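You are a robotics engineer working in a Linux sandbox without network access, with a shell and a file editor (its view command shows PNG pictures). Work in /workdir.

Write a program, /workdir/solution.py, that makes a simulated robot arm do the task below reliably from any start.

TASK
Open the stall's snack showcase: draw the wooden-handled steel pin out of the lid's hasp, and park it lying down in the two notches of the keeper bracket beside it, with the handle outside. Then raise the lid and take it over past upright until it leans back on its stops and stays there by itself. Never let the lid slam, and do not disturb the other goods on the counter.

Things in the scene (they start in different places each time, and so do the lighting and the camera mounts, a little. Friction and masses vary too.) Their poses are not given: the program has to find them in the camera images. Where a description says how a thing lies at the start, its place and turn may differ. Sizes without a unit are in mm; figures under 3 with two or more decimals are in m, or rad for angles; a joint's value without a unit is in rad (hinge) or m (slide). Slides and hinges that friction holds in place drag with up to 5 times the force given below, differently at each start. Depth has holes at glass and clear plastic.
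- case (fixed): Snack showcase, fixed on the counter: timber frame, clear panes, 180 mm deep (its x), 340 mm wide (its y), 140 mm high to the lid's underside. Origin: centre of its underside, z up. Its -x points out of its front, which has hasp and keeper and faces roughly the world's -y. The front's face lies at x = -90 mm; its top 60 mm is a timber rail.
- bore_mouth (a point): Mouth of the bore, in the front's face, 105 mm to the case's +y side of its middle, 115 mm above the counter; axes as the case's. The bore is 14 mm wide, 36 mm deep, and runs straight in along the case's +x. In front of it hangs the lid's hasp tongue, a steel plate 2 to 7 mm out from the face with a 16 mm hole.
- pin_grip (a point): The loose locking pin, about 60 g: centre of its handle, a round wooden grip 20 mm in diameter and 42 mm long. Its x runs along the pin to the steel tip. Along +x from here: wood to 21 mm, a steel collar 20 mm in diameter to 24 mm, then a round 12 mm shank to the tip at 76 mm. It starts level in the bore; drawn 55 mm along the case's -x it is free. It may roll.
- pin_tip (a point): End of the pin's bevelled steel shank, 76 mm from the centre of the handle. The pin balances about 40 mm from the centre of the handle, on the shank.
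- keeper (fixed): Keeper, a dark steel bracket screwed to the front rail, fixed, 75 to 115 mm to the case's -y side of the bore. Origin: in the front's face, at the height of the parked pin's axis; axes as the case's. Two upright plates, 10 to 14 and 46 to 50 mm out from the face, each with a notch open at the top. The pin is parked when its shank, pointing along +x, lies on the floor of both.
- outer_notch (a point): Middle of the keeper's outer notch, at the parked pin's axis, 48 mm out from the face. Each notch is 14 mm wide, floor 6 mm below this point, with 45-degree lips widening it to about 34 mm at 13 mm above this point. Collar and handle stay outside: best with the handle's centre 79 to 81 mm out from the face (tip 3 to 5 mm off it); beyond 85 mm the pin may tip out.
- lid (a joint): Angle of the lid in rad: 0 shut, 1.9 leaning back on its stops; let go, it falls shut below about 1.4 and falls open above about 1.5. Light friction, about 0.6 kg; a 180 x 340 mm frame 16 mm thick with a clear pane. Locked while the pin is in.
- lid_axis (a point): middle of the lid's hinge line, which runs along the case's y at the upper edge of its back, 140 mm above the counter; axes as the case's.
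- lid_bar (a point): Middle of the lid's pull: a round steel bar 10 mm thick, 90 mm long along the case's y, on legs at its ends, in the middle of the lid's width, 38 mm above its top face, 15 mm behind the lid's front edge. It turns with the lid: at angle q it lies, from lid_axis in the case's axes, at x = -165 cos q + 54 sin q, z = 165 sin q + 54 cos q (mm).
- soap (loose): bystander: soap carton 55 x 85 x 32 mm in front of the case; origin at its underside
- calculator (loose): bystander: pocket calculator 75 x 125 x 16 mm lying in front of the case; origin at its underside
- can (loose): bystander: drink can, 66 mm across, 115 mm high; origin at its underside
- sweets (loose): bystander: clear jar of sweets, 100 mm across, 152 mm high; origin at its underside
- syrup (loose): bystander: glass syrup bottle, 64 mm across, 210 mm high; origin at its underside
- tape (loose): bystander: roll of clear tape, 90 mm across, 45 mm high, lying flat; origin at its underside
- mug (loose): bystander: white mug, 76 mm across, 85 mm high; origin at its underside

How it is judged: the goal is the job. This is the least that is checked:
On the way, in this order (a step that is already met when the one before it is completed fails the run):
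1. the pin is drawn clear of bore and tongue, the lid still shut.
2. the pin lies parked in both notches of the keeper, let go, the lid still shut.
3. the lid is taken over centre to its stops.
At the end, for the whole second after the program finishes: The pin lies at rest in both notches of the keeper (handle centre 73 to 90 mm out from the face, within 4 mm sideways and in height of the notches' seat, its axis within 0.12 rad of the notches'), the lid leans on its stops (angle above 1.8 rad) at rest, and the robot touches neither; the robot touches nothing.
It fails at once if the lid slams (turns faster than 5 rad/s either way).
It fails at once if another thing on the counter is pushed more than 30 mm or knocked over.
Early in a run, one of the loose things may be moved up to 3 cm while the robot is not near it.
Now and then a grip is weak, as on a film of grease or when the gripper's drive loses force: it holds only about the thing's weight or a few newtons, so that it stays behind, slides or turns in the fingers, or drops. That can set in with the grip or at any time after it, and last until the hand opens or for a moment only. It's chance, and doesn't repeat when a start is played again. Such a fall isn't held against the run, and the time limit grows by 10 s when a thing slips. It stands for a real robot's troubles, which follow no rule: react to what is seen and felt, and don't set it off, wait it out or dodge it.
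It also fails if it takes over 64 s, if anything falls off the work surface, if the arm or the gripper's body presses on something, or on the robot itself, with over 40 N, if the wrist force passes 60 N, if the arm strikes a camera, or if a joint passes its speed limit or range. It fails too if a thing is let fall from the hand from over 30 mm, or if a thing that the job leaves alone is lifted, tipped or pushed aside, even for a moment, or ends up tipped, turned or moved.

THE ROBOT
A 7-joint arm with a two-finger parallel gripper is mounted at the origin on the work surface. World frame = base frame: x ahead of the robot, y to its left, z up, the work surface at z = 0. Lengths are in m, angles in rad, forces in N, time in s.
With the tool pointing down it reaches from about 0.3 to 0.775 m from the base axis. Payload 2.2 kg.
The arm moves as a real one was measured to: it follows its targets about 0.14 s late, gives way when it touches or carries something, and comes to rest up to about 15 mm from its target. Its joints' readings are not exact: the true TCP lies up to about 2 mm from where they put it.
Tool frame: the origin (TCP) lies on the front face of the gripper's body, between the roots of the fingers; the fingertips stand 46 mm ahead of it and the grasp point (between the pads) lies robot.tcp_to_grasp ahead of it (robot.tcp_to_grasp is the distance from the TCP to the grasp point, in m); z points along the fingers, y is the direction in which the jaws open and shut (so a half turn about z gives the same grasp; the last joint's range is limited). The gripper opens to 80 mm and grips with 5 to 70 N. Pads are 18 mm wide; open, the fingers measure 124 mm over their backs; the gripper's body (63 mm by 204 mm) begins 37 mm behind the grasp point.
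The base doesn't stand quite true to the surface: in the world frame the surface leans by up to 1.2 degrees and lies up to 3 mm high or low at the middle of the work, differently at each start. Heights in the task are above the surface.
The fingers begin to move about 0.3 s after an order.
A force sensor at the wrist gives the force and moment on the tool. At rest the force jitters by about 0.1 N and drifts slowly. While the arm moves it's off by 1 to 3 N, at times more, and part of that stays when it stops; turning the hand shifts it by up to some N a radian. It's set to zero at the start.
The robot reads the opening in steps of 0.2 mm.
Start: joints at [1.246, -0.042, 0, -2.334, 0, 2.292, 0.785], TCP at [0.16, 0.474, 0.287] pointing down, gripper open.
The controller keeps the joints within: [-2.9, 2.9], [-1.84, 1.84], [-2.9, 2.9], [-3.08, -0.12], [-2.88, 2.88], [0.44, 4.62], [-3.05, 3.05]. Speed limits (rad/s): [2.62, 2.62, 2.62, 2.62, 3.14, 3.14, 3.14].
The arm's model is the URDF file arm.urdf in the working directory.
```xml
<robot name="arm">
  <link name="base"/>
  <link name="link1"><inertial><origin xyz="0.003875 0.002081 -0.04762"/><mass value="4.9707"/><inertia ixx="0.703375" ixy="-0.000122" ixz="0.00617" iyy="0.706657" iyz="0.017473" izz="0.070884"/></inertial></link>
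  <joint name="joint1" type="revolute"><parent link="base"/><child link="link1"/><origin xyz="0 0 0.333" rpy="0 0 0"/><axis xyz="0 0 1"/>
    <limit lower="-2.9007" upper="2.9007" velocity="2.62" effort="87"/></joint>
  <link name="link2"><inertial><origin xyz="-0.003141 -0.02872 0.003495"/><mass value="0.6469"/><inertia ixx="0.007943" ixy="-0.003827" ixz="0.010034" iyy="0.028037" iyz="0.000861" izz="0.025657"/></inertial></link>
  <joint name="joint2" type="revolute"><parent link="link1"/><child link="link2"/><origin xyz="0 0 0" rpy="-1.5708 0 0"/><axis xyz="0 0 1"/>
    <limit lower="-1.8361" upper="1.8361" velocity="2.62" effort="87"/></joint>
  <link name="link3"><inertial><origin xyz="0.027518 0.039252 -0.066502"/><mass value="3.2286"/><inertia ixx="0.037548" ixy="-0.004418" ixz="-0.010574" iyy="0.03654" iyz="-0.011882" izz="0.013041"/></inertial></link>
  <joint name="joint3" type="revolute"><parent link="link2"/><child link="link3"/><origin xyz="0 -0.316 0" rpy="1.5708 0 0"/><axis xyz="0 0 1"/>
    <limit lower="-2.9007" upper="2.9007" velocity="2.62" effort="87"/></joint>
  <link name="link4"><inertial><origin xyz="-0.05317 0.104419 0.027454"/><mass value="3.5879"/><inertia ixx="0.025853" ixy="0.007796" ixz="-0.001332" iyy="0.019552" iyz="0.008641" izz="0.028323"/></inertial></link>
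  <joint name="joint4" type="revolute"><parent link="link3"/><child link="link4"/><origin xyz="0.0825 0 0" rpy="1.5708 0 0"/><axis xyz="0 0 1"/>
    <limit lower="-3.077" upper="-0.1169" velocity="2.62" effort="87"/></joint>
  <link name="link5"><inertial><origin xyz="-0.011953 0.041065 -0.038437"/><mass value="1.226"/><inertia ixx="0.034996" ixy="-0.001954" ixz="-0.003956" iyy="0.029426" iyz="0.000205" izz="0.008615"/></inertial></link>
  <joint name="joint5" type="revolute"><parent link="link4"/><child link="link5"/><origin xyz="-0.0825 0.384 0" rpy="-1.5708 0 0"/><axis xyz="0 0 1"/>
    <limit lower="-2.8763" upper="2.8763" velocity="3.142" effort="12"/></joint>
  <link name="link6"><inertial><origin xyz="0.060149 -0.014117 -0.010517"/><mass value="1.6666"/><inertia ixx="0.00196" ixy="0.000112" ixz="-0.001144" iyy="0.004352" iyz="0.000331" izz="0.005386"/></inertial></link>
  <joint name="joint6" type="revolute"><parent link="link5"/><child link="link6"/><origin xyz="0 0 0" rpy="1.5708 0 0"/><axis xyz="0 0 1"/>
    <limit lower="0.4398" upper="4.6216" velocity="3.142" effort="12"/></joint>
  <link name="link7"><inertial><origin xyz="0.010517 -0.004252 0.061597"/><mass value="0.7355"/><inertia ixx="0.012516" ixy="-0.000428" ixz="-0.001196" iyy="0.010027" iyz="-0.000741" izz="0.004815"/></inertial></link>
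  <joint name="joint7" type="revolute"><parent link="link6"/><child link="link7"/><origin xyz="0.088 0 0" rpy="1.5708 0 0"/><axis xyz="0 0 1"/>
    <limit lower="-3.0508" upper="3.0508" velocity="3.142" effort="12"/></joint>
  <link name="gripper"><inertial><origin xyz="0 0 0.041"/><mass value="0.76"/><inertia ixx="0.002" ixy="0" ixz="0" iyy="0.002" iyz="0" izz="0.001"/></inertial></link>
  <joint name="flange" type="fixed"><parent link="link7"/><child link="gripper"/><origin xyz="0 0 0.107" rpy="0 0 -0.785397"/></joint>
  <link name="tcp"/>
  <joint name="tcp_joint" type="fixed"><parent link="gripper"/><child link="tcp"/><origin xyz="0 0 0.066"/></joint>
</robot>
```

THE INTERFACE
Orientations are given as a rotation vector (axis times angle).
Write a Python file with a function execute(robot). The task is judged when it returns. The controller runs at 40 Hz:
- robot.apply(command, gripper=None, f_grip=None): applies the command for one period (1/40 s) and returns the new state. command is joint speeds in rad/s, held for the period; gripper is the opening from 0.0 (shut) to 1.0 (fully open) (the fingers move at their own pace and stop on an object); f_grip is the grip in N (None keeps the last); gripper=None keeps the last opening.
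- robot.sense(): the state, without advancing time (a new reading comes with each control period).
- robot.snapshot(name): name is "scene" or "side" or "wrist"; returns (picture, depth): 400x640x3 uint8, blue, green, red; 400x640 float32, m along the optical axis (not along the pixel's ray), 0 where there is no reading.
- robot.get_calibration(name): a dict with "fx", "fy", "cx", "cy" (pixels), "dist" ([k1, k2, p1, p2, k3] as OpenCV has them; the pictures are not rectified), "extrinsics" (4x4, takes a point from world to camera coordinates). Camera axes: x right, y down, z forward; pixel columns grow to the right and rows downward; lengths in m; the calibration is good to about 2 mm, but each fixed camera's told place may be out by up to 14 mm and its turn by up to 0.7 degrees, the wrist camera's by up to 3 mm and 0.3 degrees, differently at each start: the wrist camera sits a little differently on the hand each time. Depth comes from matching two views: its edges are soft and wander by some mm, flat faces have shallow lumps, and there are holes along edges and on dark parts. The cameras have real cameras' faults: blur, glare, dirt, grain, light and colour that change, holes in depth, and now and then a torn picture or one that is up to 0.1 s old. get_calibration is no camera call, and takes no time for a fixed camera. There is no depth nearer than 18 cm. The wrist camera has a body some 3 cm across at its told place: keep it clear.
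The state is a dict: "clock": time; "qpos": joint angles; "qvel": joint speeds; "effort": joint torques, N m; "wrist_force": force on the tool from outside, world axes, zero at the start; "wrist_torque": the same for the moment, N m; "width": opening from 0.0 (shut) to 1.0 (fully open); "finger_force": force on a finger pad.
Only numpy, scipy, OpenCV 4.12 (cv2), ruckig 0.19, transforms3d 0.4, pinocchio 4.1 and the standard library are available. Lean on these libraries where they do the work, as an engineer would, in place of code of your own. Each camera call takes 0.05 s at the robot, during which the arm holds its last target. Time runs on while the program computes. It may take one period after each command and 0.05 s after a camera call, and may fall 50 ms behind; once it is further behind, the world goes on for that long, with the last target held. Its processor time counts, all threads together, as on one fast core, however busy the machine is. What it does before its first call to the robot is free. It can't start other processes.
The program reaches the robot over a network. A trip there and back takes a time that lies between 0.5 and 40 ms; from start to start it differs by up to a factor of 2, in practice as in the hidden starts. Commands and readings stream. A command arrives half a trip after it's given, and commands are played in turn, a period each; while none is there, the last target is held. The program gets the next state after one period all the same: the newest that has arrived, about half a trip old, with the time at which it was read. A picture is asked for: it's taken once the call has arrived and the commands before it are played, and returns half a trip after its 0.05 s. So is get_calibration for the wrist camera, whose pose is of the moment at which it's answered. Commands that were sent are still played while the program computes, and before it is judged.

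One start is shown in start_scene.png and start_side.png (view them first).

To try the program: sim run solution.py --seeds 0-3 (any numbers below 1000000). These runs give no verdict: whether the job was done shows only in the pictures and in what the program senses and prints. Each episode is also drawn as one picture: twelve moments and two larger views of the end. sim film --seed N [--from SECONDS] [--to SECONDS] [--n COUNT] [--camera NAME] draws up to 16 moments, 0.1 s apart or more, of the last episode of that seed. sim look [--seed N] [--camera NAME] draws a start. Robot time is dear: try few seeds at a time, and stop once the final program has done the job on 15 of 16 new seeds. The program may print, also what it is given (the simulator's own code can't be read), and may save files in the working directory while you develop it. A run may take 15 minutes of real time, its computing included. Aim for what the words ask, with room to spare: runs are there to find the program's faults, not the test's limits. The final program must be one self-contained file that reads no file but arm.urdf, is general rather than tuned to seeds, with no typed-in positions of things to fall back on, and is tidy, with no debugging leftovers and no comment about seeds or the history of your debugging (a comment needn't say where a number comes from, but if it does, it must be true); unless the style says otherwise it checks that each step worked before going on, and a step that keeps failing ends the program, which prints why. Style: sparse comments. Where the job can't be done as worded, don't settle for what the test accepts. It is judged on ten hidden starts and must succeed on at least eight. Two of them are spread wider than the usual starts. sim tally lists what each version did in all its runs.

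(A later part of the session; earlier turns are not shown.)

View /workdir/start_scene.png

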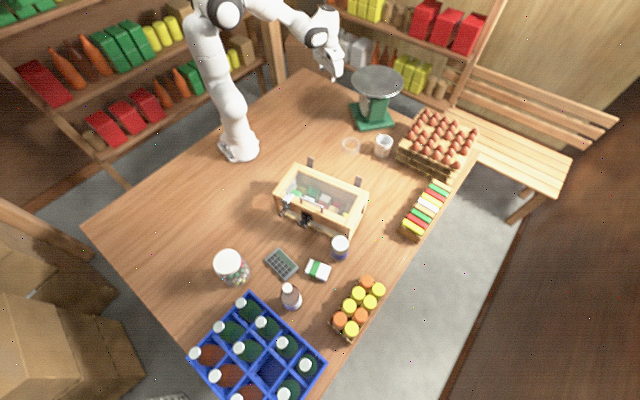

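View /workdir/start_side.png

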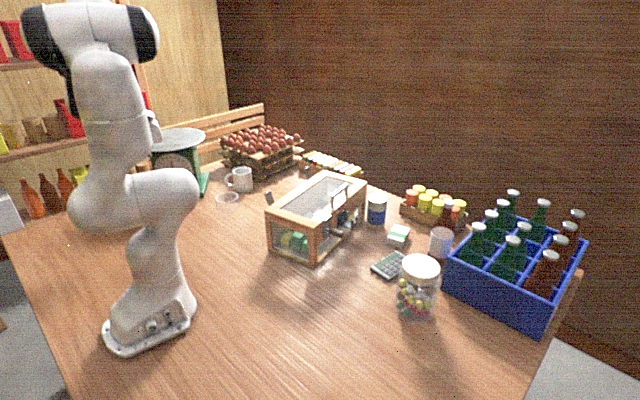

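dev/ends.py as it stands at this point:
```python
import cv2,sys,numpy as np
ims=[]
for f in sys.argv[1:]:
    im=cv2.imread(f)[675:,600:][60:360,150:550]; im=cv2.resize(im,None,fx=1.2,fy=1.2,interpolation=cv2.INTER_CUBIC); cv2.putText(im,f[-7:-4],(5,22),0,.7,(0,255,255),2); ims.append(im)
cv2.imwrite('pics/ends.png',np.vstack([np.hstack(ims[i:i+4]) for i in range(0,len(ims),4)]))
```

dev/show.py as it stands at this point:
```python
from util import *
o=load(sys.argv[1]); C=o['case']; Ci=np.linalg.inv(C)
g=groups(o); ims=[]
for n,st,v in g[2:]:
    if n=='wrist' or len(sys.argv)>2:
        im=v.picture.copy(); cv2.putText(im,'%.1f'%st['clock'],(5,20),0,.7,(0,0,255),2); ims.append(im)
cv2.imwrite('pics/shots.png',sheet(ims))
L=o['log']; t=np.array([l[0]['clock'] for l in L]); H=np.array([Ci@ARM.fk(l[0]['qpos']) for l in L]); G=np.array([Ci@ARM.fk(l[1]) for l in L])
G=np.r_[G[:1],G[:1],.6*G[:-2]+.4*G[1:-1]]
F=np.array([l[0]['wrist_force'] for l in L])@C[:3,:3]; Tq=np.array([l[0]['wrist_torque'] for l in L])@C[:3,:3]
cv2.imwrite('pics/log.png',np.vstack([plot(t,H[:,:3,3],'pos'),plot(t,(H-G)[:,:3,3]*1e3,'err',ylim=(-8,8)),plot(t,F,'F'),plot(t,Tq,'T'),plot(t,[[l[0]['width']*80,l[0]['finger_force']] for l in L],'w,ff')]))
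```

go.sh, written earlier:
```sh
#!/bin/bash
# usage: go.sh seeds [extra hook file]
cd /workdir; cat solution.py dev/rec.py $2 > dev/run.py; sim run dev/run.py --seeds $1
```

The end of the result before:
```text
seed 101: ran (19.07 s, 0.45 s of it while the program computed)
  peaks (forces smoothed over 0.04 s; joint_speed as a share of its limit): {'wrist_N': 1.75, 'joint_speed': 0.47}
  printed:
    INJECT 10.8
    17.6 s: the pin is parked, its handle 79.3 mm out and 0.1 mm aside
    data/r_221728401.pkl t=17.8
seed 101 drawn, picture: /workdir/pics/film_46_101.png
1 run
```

```bash
cd /workdir; md5sum solution.py; sim run solution.py --seeds 200-207
```

```text
89ad8058ab80c0b19f231c37ffaaef6b  solution.py
seed 200: ran (30.7 s, 0.38 s of it while the program computed)
  peaks (forces smoothed over 0.04 s; joint_speed as a share of its limit): {'wrist_N': 9.74, 'joint_speed': 0.58}
  printed:
    17.0 s: the pin is parked, its handle 80.5 mm out and -0.7 mm aside
    29.4 s: the lid leans on its stops
seed 201: ran (30.62 s, 0.3 s of it while the program computed)
  peaks (forces smoothed over 0.04 s; joint_speed as a share of its limit): {'wrist_N': 11.17, 'joint_speed': 0.57}
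  printed:
    17.1 s: the pin is parked, its handle 80.0 mm out and 0.7 mm aside
    29.3 s: the lid leans on its stops
seed 202: ran (30.4 s, 0.31 s of it while the program computed)
  peaks (forces smoothed over 0.04 s; joint_speed as a share of its limit): {'wrist_N': 5.21, 'joint_speed': 0.57}
  printed:
    16.9 s: the pin is parked, its handle 79.1 mm out and -1.2 mm aside
    29.0 s: the lid leans on its stops
seed 203: ran (30.52 s, 0.45 s of it while the program computed)
  peaks (forces smoothed over 0.04 s; joint_speed as a share of its limit): {'wrist_N': 12.32, 'joint_speed': 0.58}
  printed:
    16.8 s: the pin is parked, its handle 79.7 mm out and -0.1 mm aside
    29.2 s: the lid leans on its stops
seed 204: ran (30.56 s, 0.23 s of it while the program computed)
  peaks (forces smoothed over 0.04 s; joint_speed as a share of its limit): {'wrist_N': 7.1, 'joint_speed': 0.57}
  printed:
    17.0 s: the pin is parked, its handle 78.7 mm out and -1.5 mm aside
    29.2 s: the lid leans on its stops
seed 205: ran (30.34 s, 0.24 s of it while the program computed)
  peaks (forces smoothed over 0.04 s; joint_speed as a share of its limit): {'wrist_N': 11.98, 'joint_speed': 0.58}
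  printed:
    16.8 s: the pin is parked, its handle 79.3 mm out and -0.7 mm aside
    29.0 s: the lid leans on its stops
seed 206: ran (30.36 s, 0.24 s of it while the program computed)
  peaks (forces smoothed over 0.04 s; joint_speed as a share of its limit): {'wrist_N': 10.65, 'joint_speed': 0.58}
  printed:
    16.7 s: the pin is parked, its handle 79.8 mm out and 0.1 mm aside
    29.0 s: the lid leans on its stops
seed 207: ran (30.52 s, 0.39 s of it while the program computed)
  peaks (forces smoothed over 0.04 s; joint_speed as a share of its limit): {'wrist_N': 11.67, 'joint_speed': 0.56}
  printed:
    17.0 s: the pin is parked, its handle 79.4 mm out and -1.2 mm aside
    29.2 s: the lid leans on its stops
seed 200 drawn, picture: /workdir/pics/film_54_200.png
seed 201 drawn, picture: /workdir/pics/film_54_201.png
seed 202 drawn, picture: /workdir/pics/film_54_202.png
seed 203 drawn, picture: /workdir/pics/film_54_203.png
seed 204 drawn, picture: /workdir/pics/film_54_204.png
seed 205 drawn, picture: /workdir/pics/film_54_205.png
seed 206 drawn, picture: /workdir/pics/film_54_206.png
seed 207 drawn, picture: /workdir/pics/film_54_207.png
8 run
```

```bash
cd /workdir; sim run solution.py --seeds 208-215 | grep -v drawn,; python3 dev/ends.py $(ls pics/film_*_2[01]?.png | sort -t_ -k3); sim film --seed 203 --from 21 --to 29 --n 16 --camera side; sim tally | tail -30
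```

View /workdir/pics/ends.png

View /workdir/pics/part_10_203.png

```text
seed 208: ran (30.47 s, 0.47 s of it while the program computed)
  peaks (forces smoothed over 0.04 s; joint_speed as a share of its limit): {'wrist_N': 12.7, 'joint_speed': 0.58}
  printed:
    16.8 s: the pin is parked, its handle 80.5 mm out and 2.0 mm aside
    29.1 s: the lid leans on its stops
seed 209: ran (30.62 s, 0.41 s of it while the program computed)
  peaks (forces smoothed over 0.04 s; joint_speed as a share of its limit): {'wrist_N': 11.84, 'joint_speed': 0.59}
  printed:
    16.9 s: the pin is parked, its handle 80.6 mm out and -1.5 mm aside
    29.3 s: the lid leans on its stops
seed 210: ran (30.33 s, 0.21 s of it while the program computed)
  peaks (forces smoothed over 0.04 s; joint_speed as a share of its limit): {'wrist_N': 6.27, 'joint_speed': 0.57}
  printed:
    16.9 s: the pin is parked, its handle 79.2 mm out and 1.2 mm aside
    29.0 s: the lid leans on its stops
seed 211: ran (37.3 s, 0.33 s of it while the program computed)
  peaks (forces smoothed over 0.04 s; joint_speed as a share of its limit): {'wrist_N': 11.6, 'joint_speed': 0.56}
  printed:
    8.7 s: the pin slipped while it was drawn
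    10.0 s: the pin is not parked yet, it is at the bore
    23.8 s: the pin is parked, its handle 79.3 mm out and 0.6 mm aside
    35.9 s: the lid leans on its stops
seed 212: ran (30.52 s, 0.45 s of it while the program computed)
  peaks (forces smoothed over 0.04 s; joint_speed as a share of its limit): {'wrist_N': 5.69, 'joint_speed': 0.56}
  printed:
    17.0 s: the pin is parked, its handle 79.5 mm out and -0.9 mm aside
    29.2 s: the lid leans on its stops
seed 213: ran (30.37 s, 0.38 s of it while the program computed)
  peaks (forces smoothed over 0.04 s; joint_speed as a share of its limit): {'wrist_N': 9.84, 'joint_speed': 0.57}
  printed:
    16.9 s: the pin is parked, its handle 79.2 mm out and 0.9 mm aside
    29.0 s: the lid leans on its stops
seed 214: ran (31.05 s, 0.35 s of it while the program computed)
  peaks (forces smoothed over 0.04 s; joint_speed as a share of its limit): {'wrist_N': 12.11, 'joint_speed': 0.55}
  printed:
    17.6 s: the pin is parked, its handle 79.0 mm out and 1.7 mm aside
    29.7 s: the lid leans on its stops
seed 215: ran (65.74 s, 0.42 s of it while the program computed)
  peaks (forces smoothed over 0.04 s; joint_speed as a share of its limit): {'wrist_N': 8.75, 'joint_speed': 0.62}
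  printed:
    17.1 s: the pin is not parked yet, it is at the counter
    26.4 s: the fingers got no firm hold of the handle
    30.8 s: the pin is not parked yet, it is at the counter
    52.3 s: the pin is parked, its handle 78.7 mm out and -1.6 mm aside
    64.4 s: the lid leans on its stops
8 run
picture: /workdir/pics/part_10_203.png
versions 1-13: 28 runs
version 14, dev/run.py: 1 runs, on seeds 13; peak wrist force 43 N, highest fall 0 mm, largest shift of a thing to be left alone 0 mm
version 15, dev/run.py: 1 runs, on seeds 14; peak wrist force 5 N, highest fall 38 mm, largest shift of a thing to be left alone 0 mm
version 16, dev/run.py: 1 runs, on seeds 13; peak wrist force 13 N, highest fall 2 mm, largest shift of a thing to be left alone 0 mm
version 17, dev/run.py: 1 runs, on seeds 15; peak wrist force 4 N, highest fall 0 mm, largest shift of a thing to be left alone 0 mm
version 18, dev/run.py: 1 runs, on seeds 13; peak wrist force 5 N, highest fall 1 mm, largest shift of a thing to be left alone 0 mm
version 19, dev/run.py: 1 runs, on seeds 16; peak wrist force 11 N, highest fall 6 mm, largest shift of a thing to be left alone 0 mm
version 20, dev/run.py: 1 runs, on seeds 17; peak wrist force 7 N, highest fall 1 mm, largest shift of a thing to be left alone 0 mm
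version 21, dev/run.py: 1 runs, on seeds 5; peak wrist force 2 N, highest fall 0 mm, largest shift of a thing to be left alone 0 mm
version 22, dev/run.py: 1 runs, on seeds 16; peak wrist force 7 N, highest fall 2 mm, largest shift of a thing to be left alone 0 mm
version 23, solution.py: 8 runs, on seeds 100-107; peak wrist force 13 N, highest fall 1 mm, largest shift of a thing to be left alone 0 mm
version 24, dev/run.py: 1 runs, on seeds 101; peak wrist force 2 N, highest fall 0 mm, largest shift of a thing to be left alone 0 mm
version 25, solution.py as it stands: 16 runs, on seeds 200-215; peak wrist force 13 N, highest fall 26 mm, largest shift of a thing to be left alone 1 mm
```

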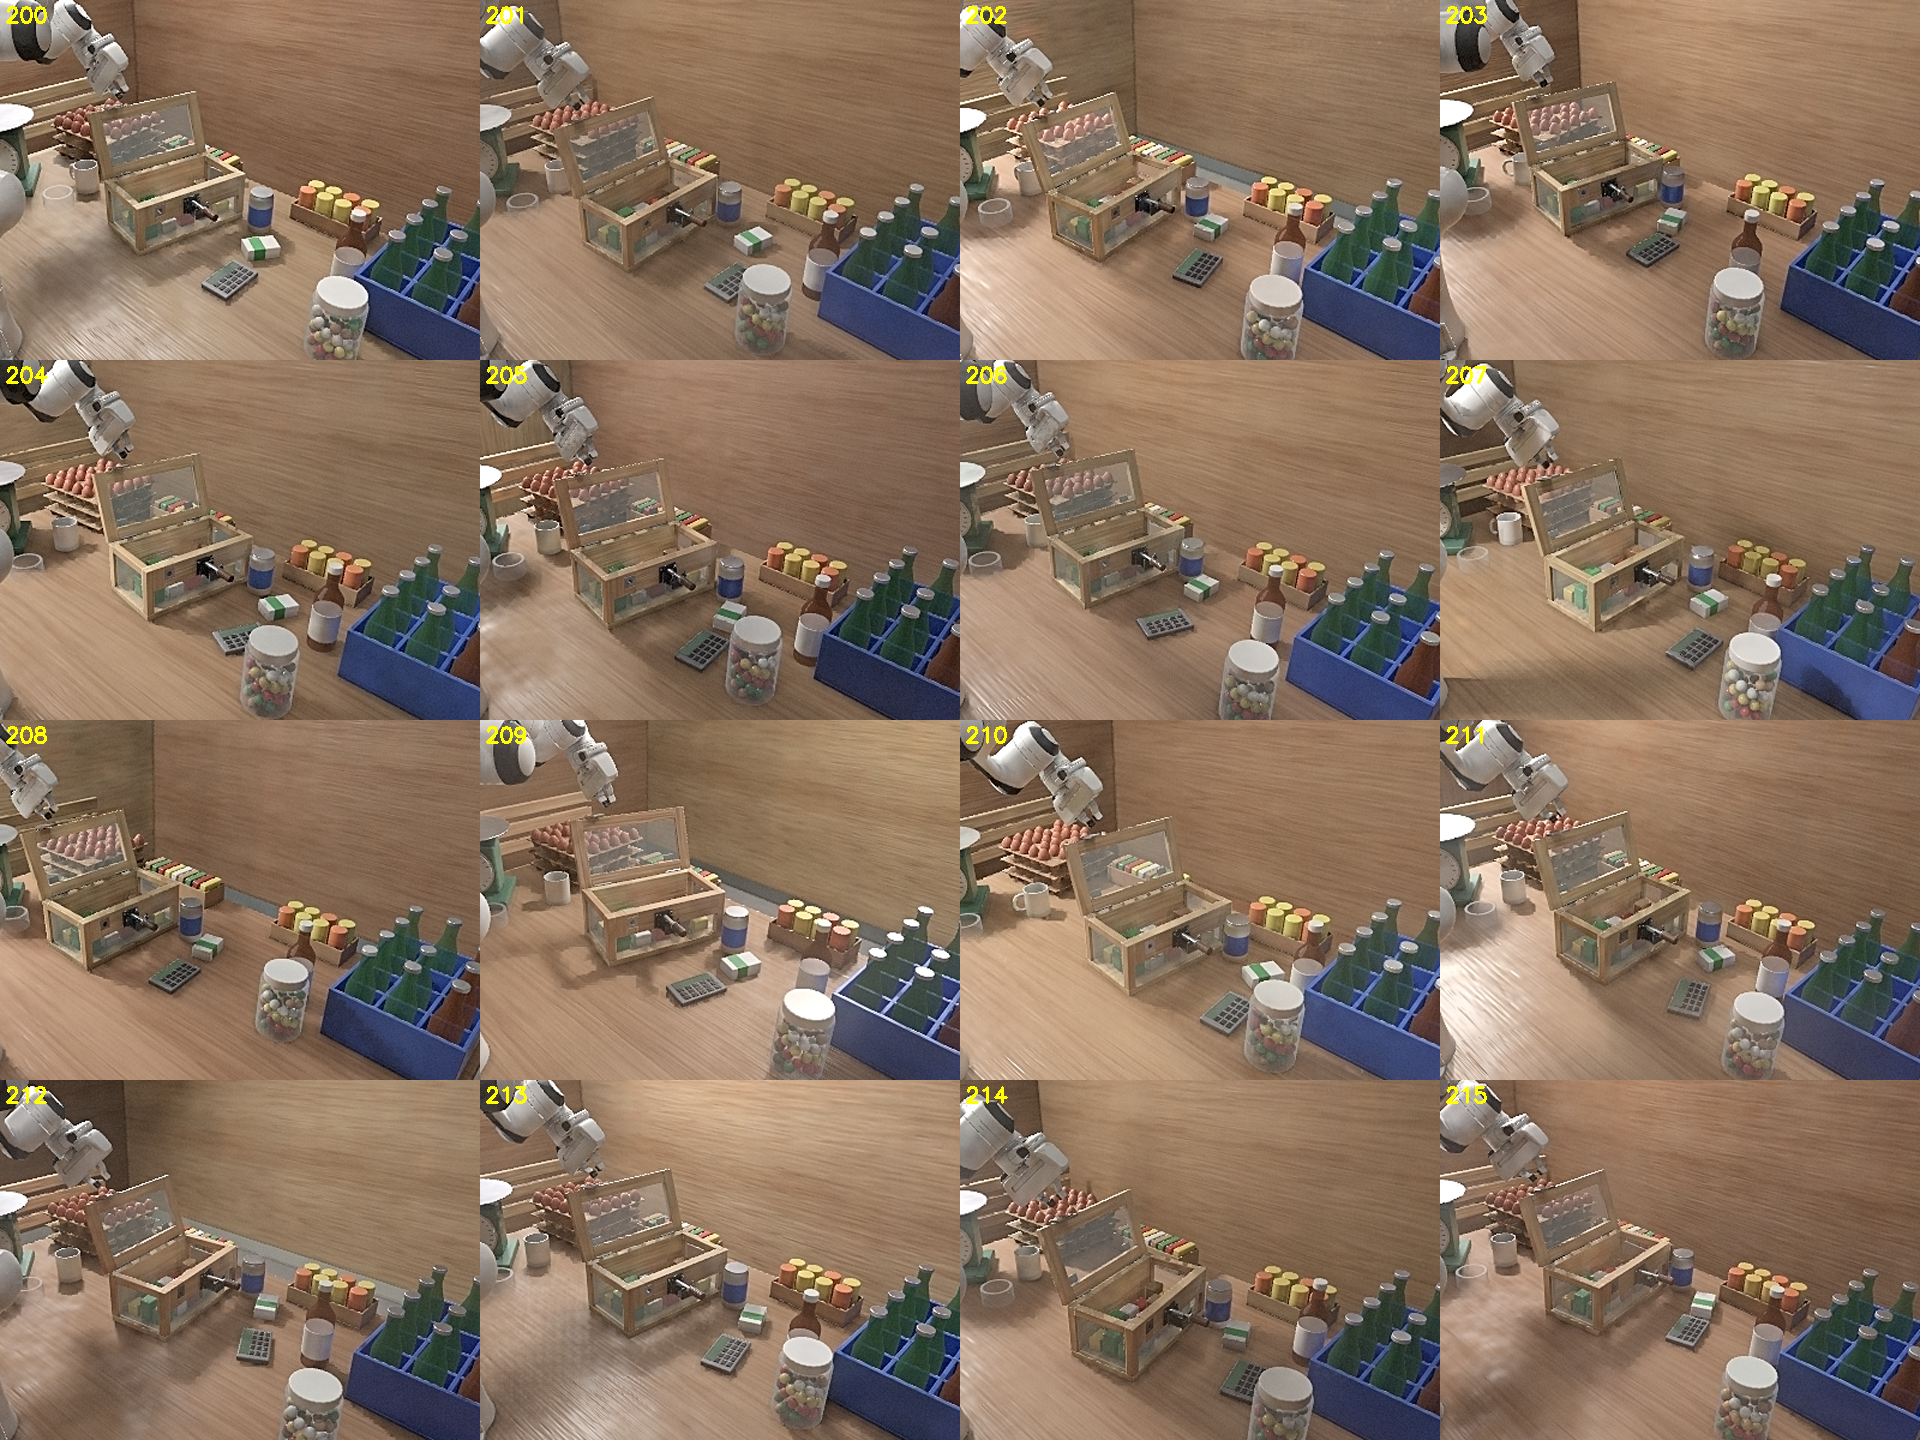

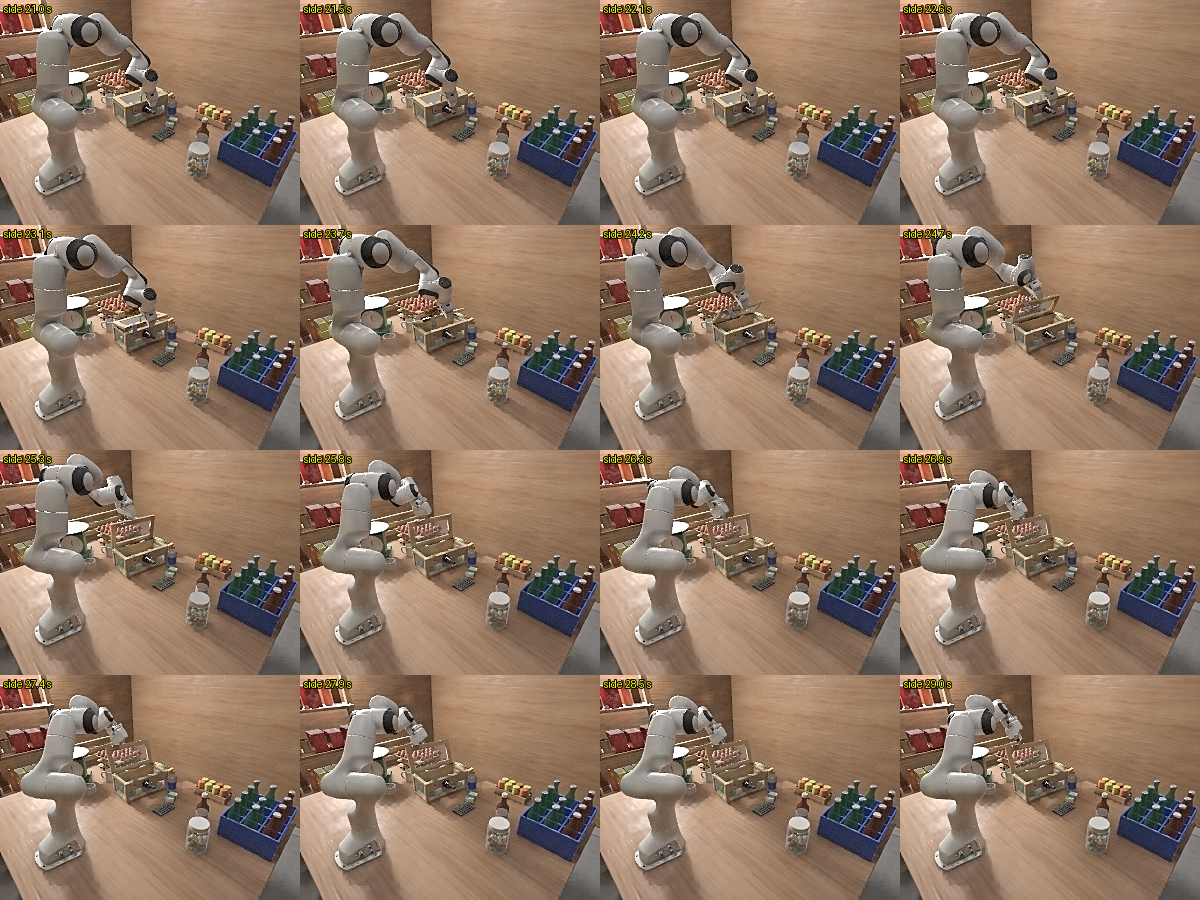

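```bash
cd /workdir; sim film --seed 215 --from 9.6 --to 15.6 --n 16 --camera wrist; sim film --seed 215 --from 16 --to 46 --n 16 --camera wrist
```

View /workdir/pics/part_11_215.png

View /workdir/pics/part_12_215.png

```text
picture: /workdir/pics/part_11_215.png
picture: /workdir/pics/part_12_215.png
```

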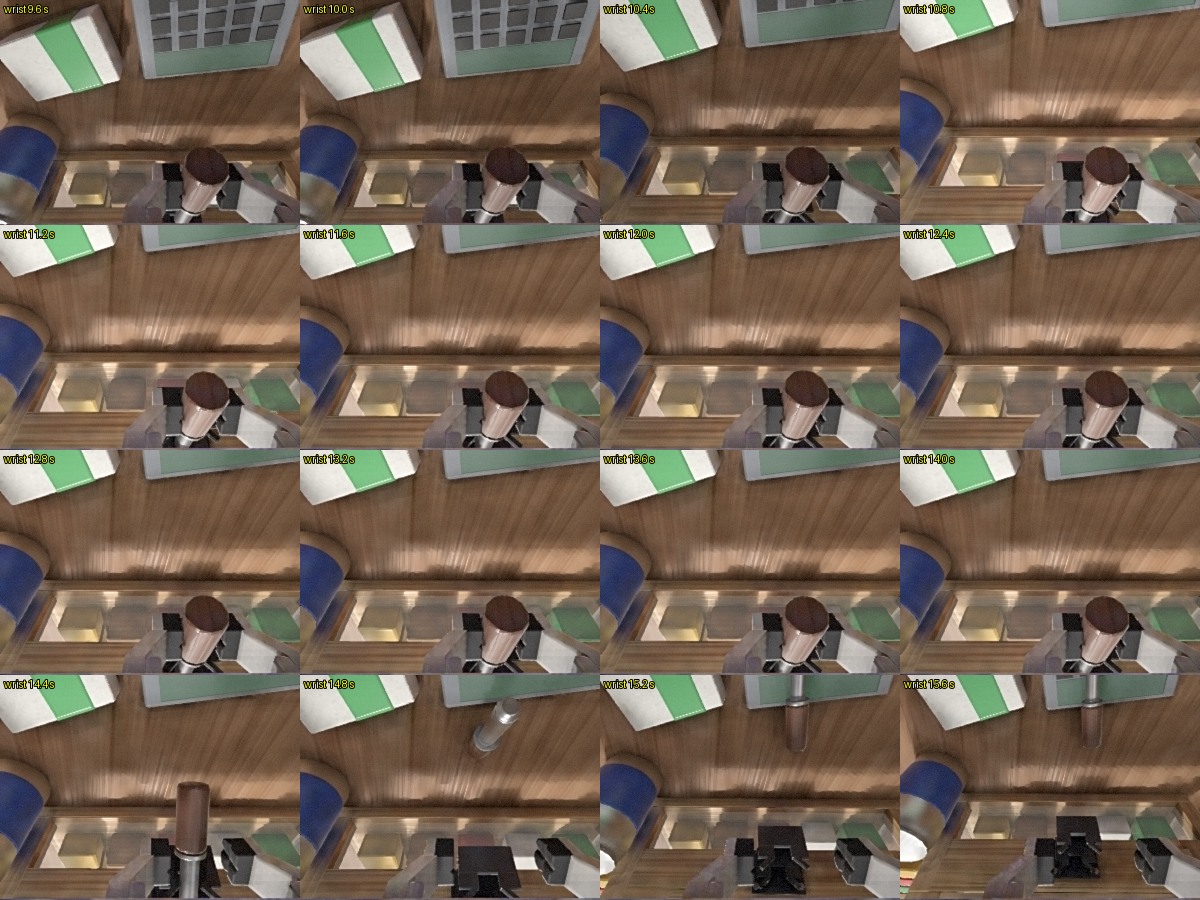

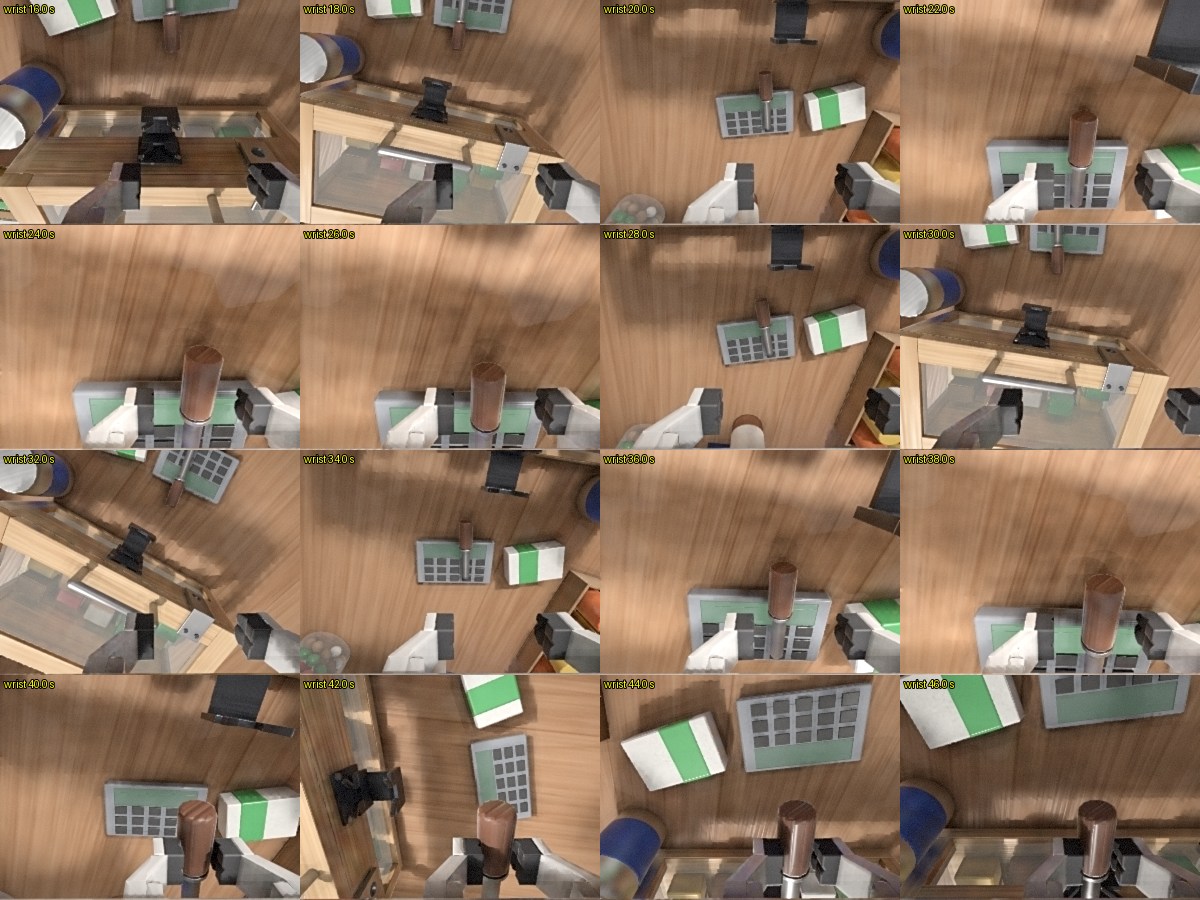

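```bash
cd /workdir; cat > dev/hook1.py <<'E'
_m=Job.move
def _mv(j,T,seconds=None,**k):
    r=_m(j,T,seconds,**k)
    if j.grasp is not None: print('%.1f'%j.arm.state['clock'],r,j.held[:3,3],j.held[:3,0],j.force.round(1),j.arm.state['finger_force'])
    return r
Job.move=_mv
_e=Job.end_offset
def _eo(j):
    r=_e(j); print('   ',r); return r
Job.end_offset=_eo
_f=Job.find_pin
def _fp(j):
    s=_f(j); print(s.place,s.pose[:3,3],j.keeper,j.seat_z,j.case); raise Failure('test over')
Job.find_pin=_fp
E
dev/go.sh 215 dev/hook1.py | tee /tmp/o; python3 dev/show.py $(grep -o 'data/r_[0-9]*.pkl' /tmp/o)
```

View /workdir/pics/log.png

View /workdir/pics/shots.png

```text
seed 215: ran (18.62 s, 0.35 s of it while the program computed)
  peaks (forces smoothed over 0.04 s; joint_speed as a share of its limit): {'wrist_N': 4.21, 'joint_speed': 0.47}
  printed:
        (array([2, 2]), 0.761500649585007)
        (array([2, 2]), 0.7568650492286232)
        (array([2, 2]), 0.7506396234801839)
    7.2 True [-0.1392  0.1049  0.1136] [ 1.     -0.0018  0.0015] [0.4 0.6 0.5] 49.998558182269335
        (array([2, 2]), 0.7298469800205302)
    8.4 True [-0.19    0.1047  0.1134] [ 1.     -0.0002  0.    ] [-0.5  0.3 -0.4] 49.9987637065351
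        (array([1, 4]), 0.6138892108097619)
    10.9 True [-0.1752 -0.0065  0.1254] [ 1.      0.0003 -0.0004] [-0.1 -0.4  0. ] 49.99892324209213
        (array([1, 3]), 0.7400877154184092)
    12.0 True [-0.1744 -0.0069  0.1127] [ 1.     -0.0014  0.0002] [-0.1  0.3  2.7] 49.9988622777164
    12.4 True [-0.1744 -0.007   0.1131] [ 1.     -0.0014 -0.    ] [-0.1 -0.2  0.6] 49.9989227950573
    13.3 False [-0.1682 -0.0067  0.1139] [ 1.     -0.0043 -0.0053] [-3.7 -0.6 -0.2] 49.99968599528074
    13.8 True [-0.1687 -0.0067  0.1142] [ 1.     -0.0061 -0.0056] [-0.1 -0.2  0. ] 49.998962469398975
    15.5 True [-0.1891 -0.0063  0.1592] [ 1.     -0.0031 -0.0047] [-0.  -0.5  1.4] 0.0
    16.6 True [-0.1219  0.0395  0.2855] [ 0.9232  0.0003 -0.3844] [ 0.5 -0.1  2.2] 0.0
    keeper [-0.1687 -0.0063  0.1129] -0.006936800191745756 0.11358866343609067 [[-0.1682 -0.9857  0.0133  0.6134]
     [ 0.9858 -0.1682  0.0018  0.0598]
     [ 0.0005  0.0134  0.9999 -0.0009]
     [ 0.      0.      0.      1.    ]]
    Stopped: test over
    data/r_222030683.pkl t=17.3
seed 215 drawn, picture: /workdir/pics/film_63_215.png
1 run
```

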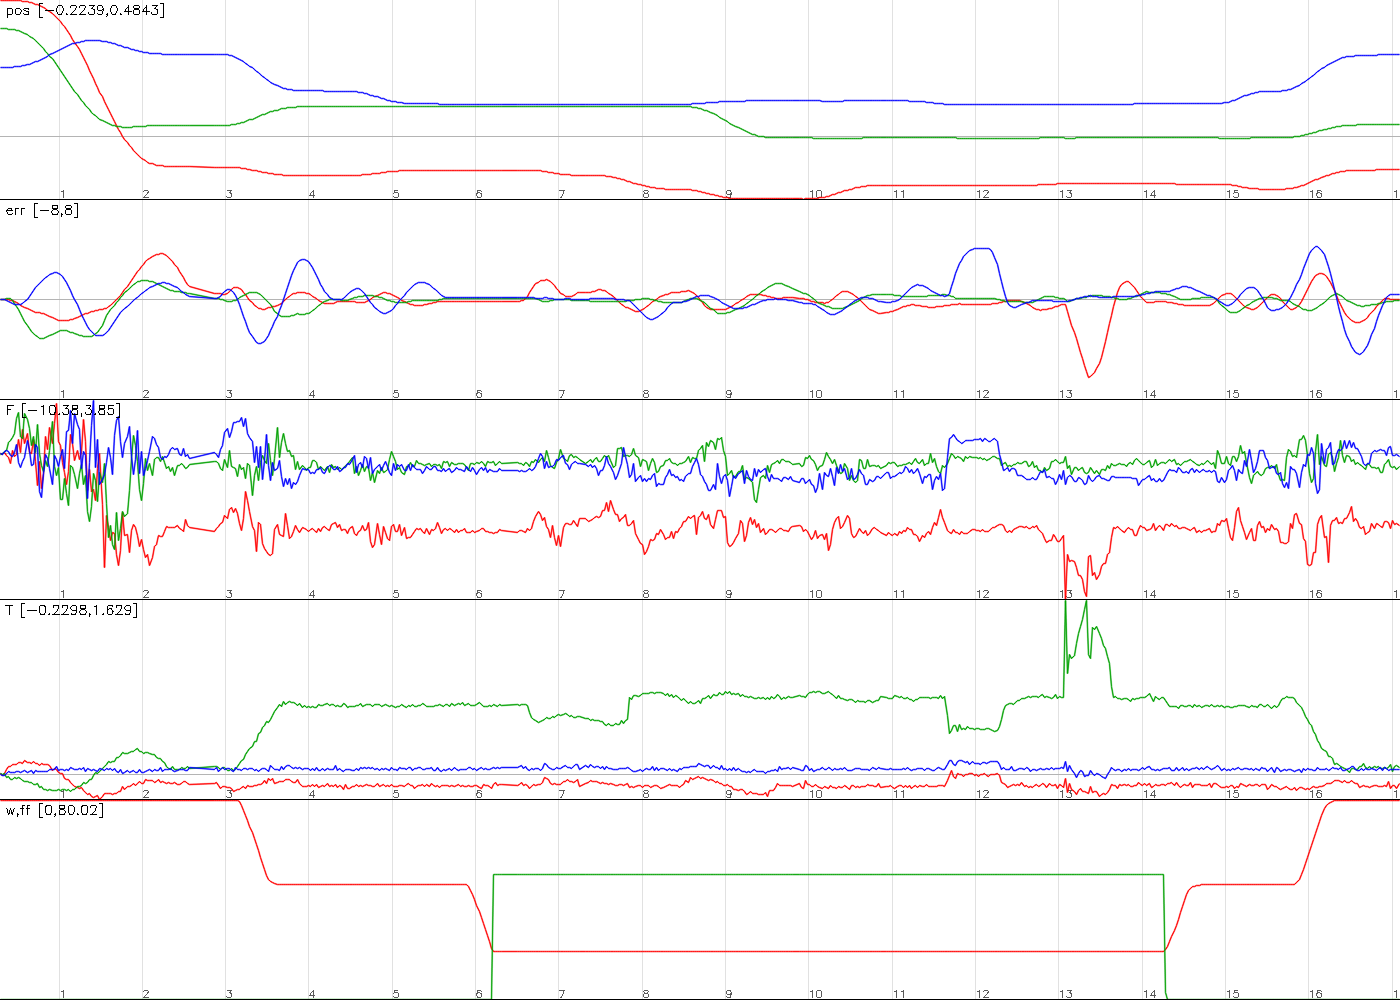

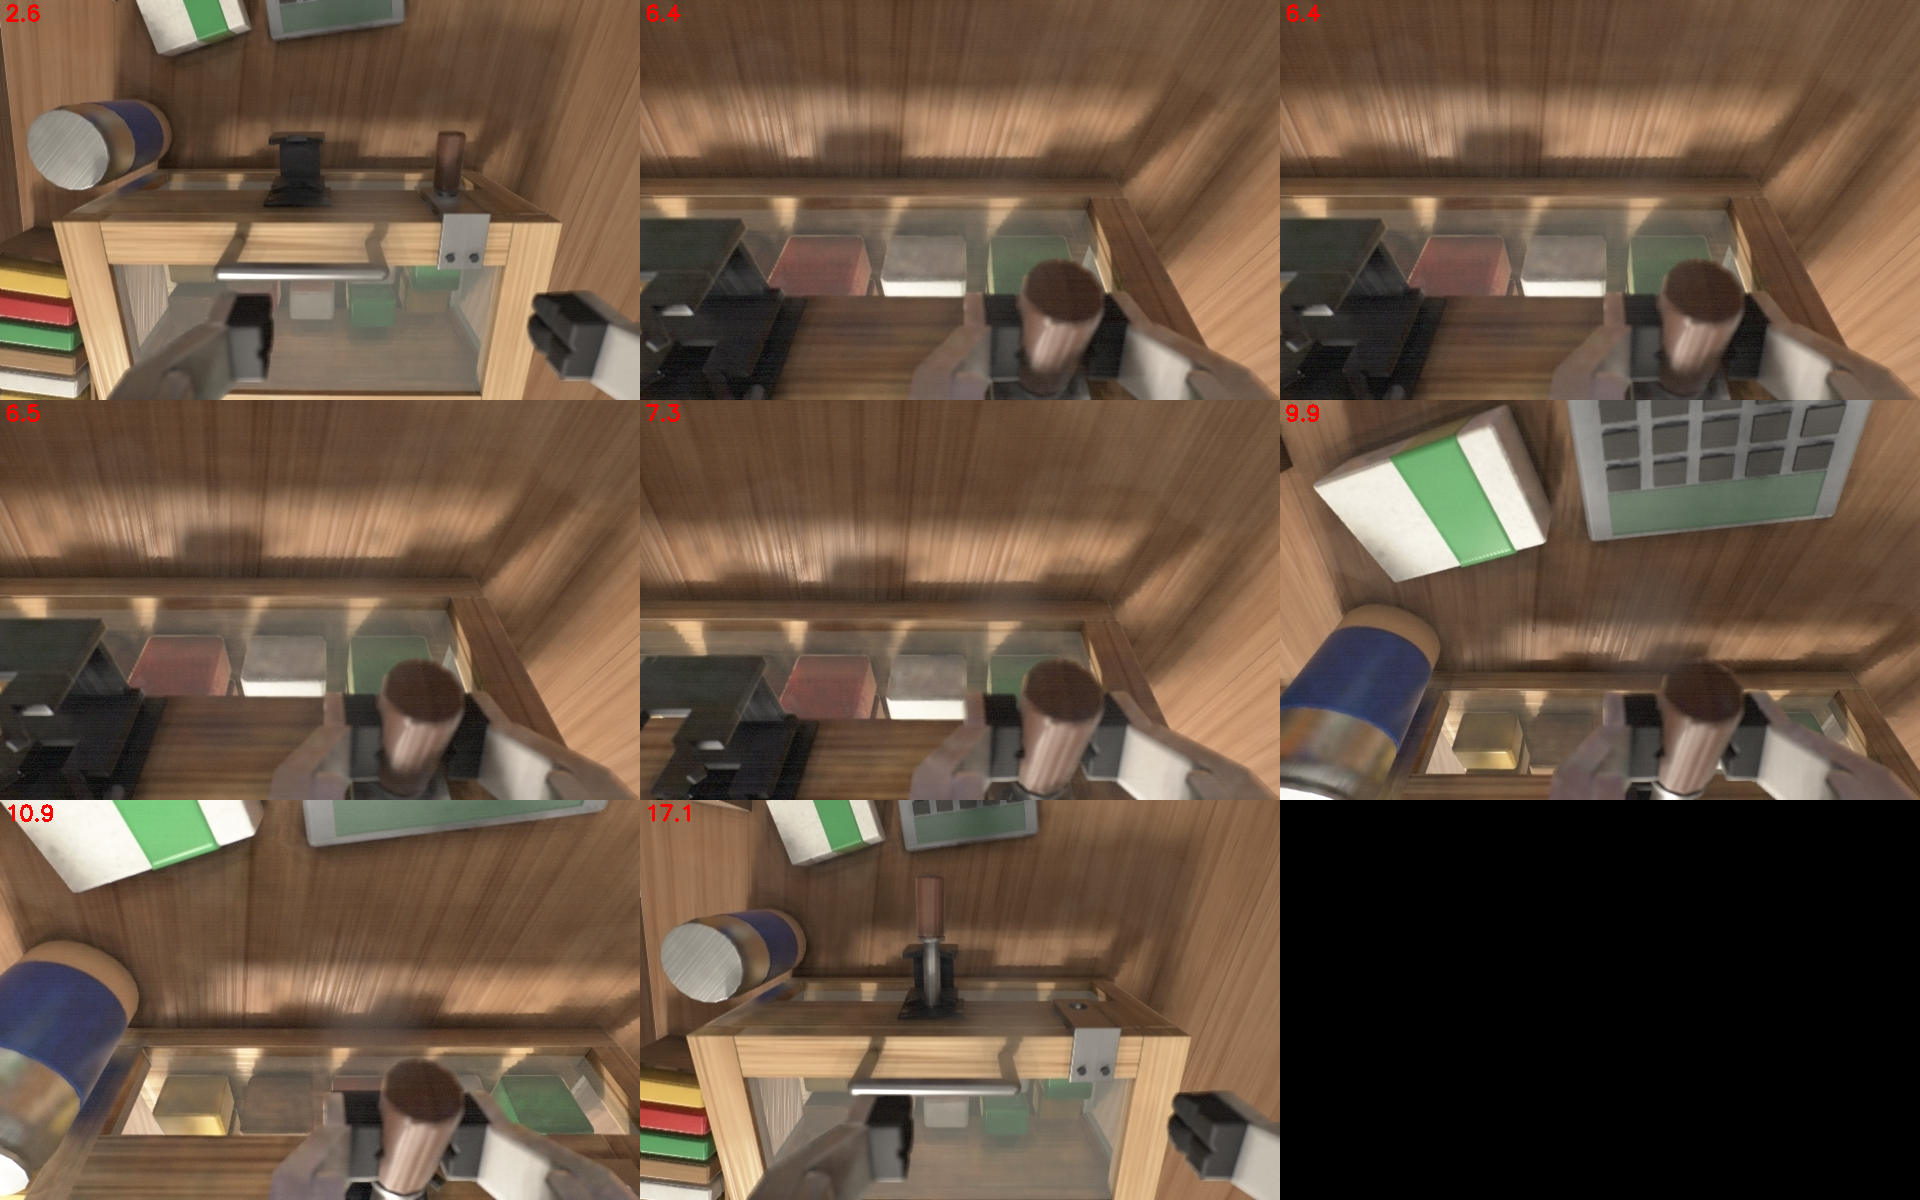

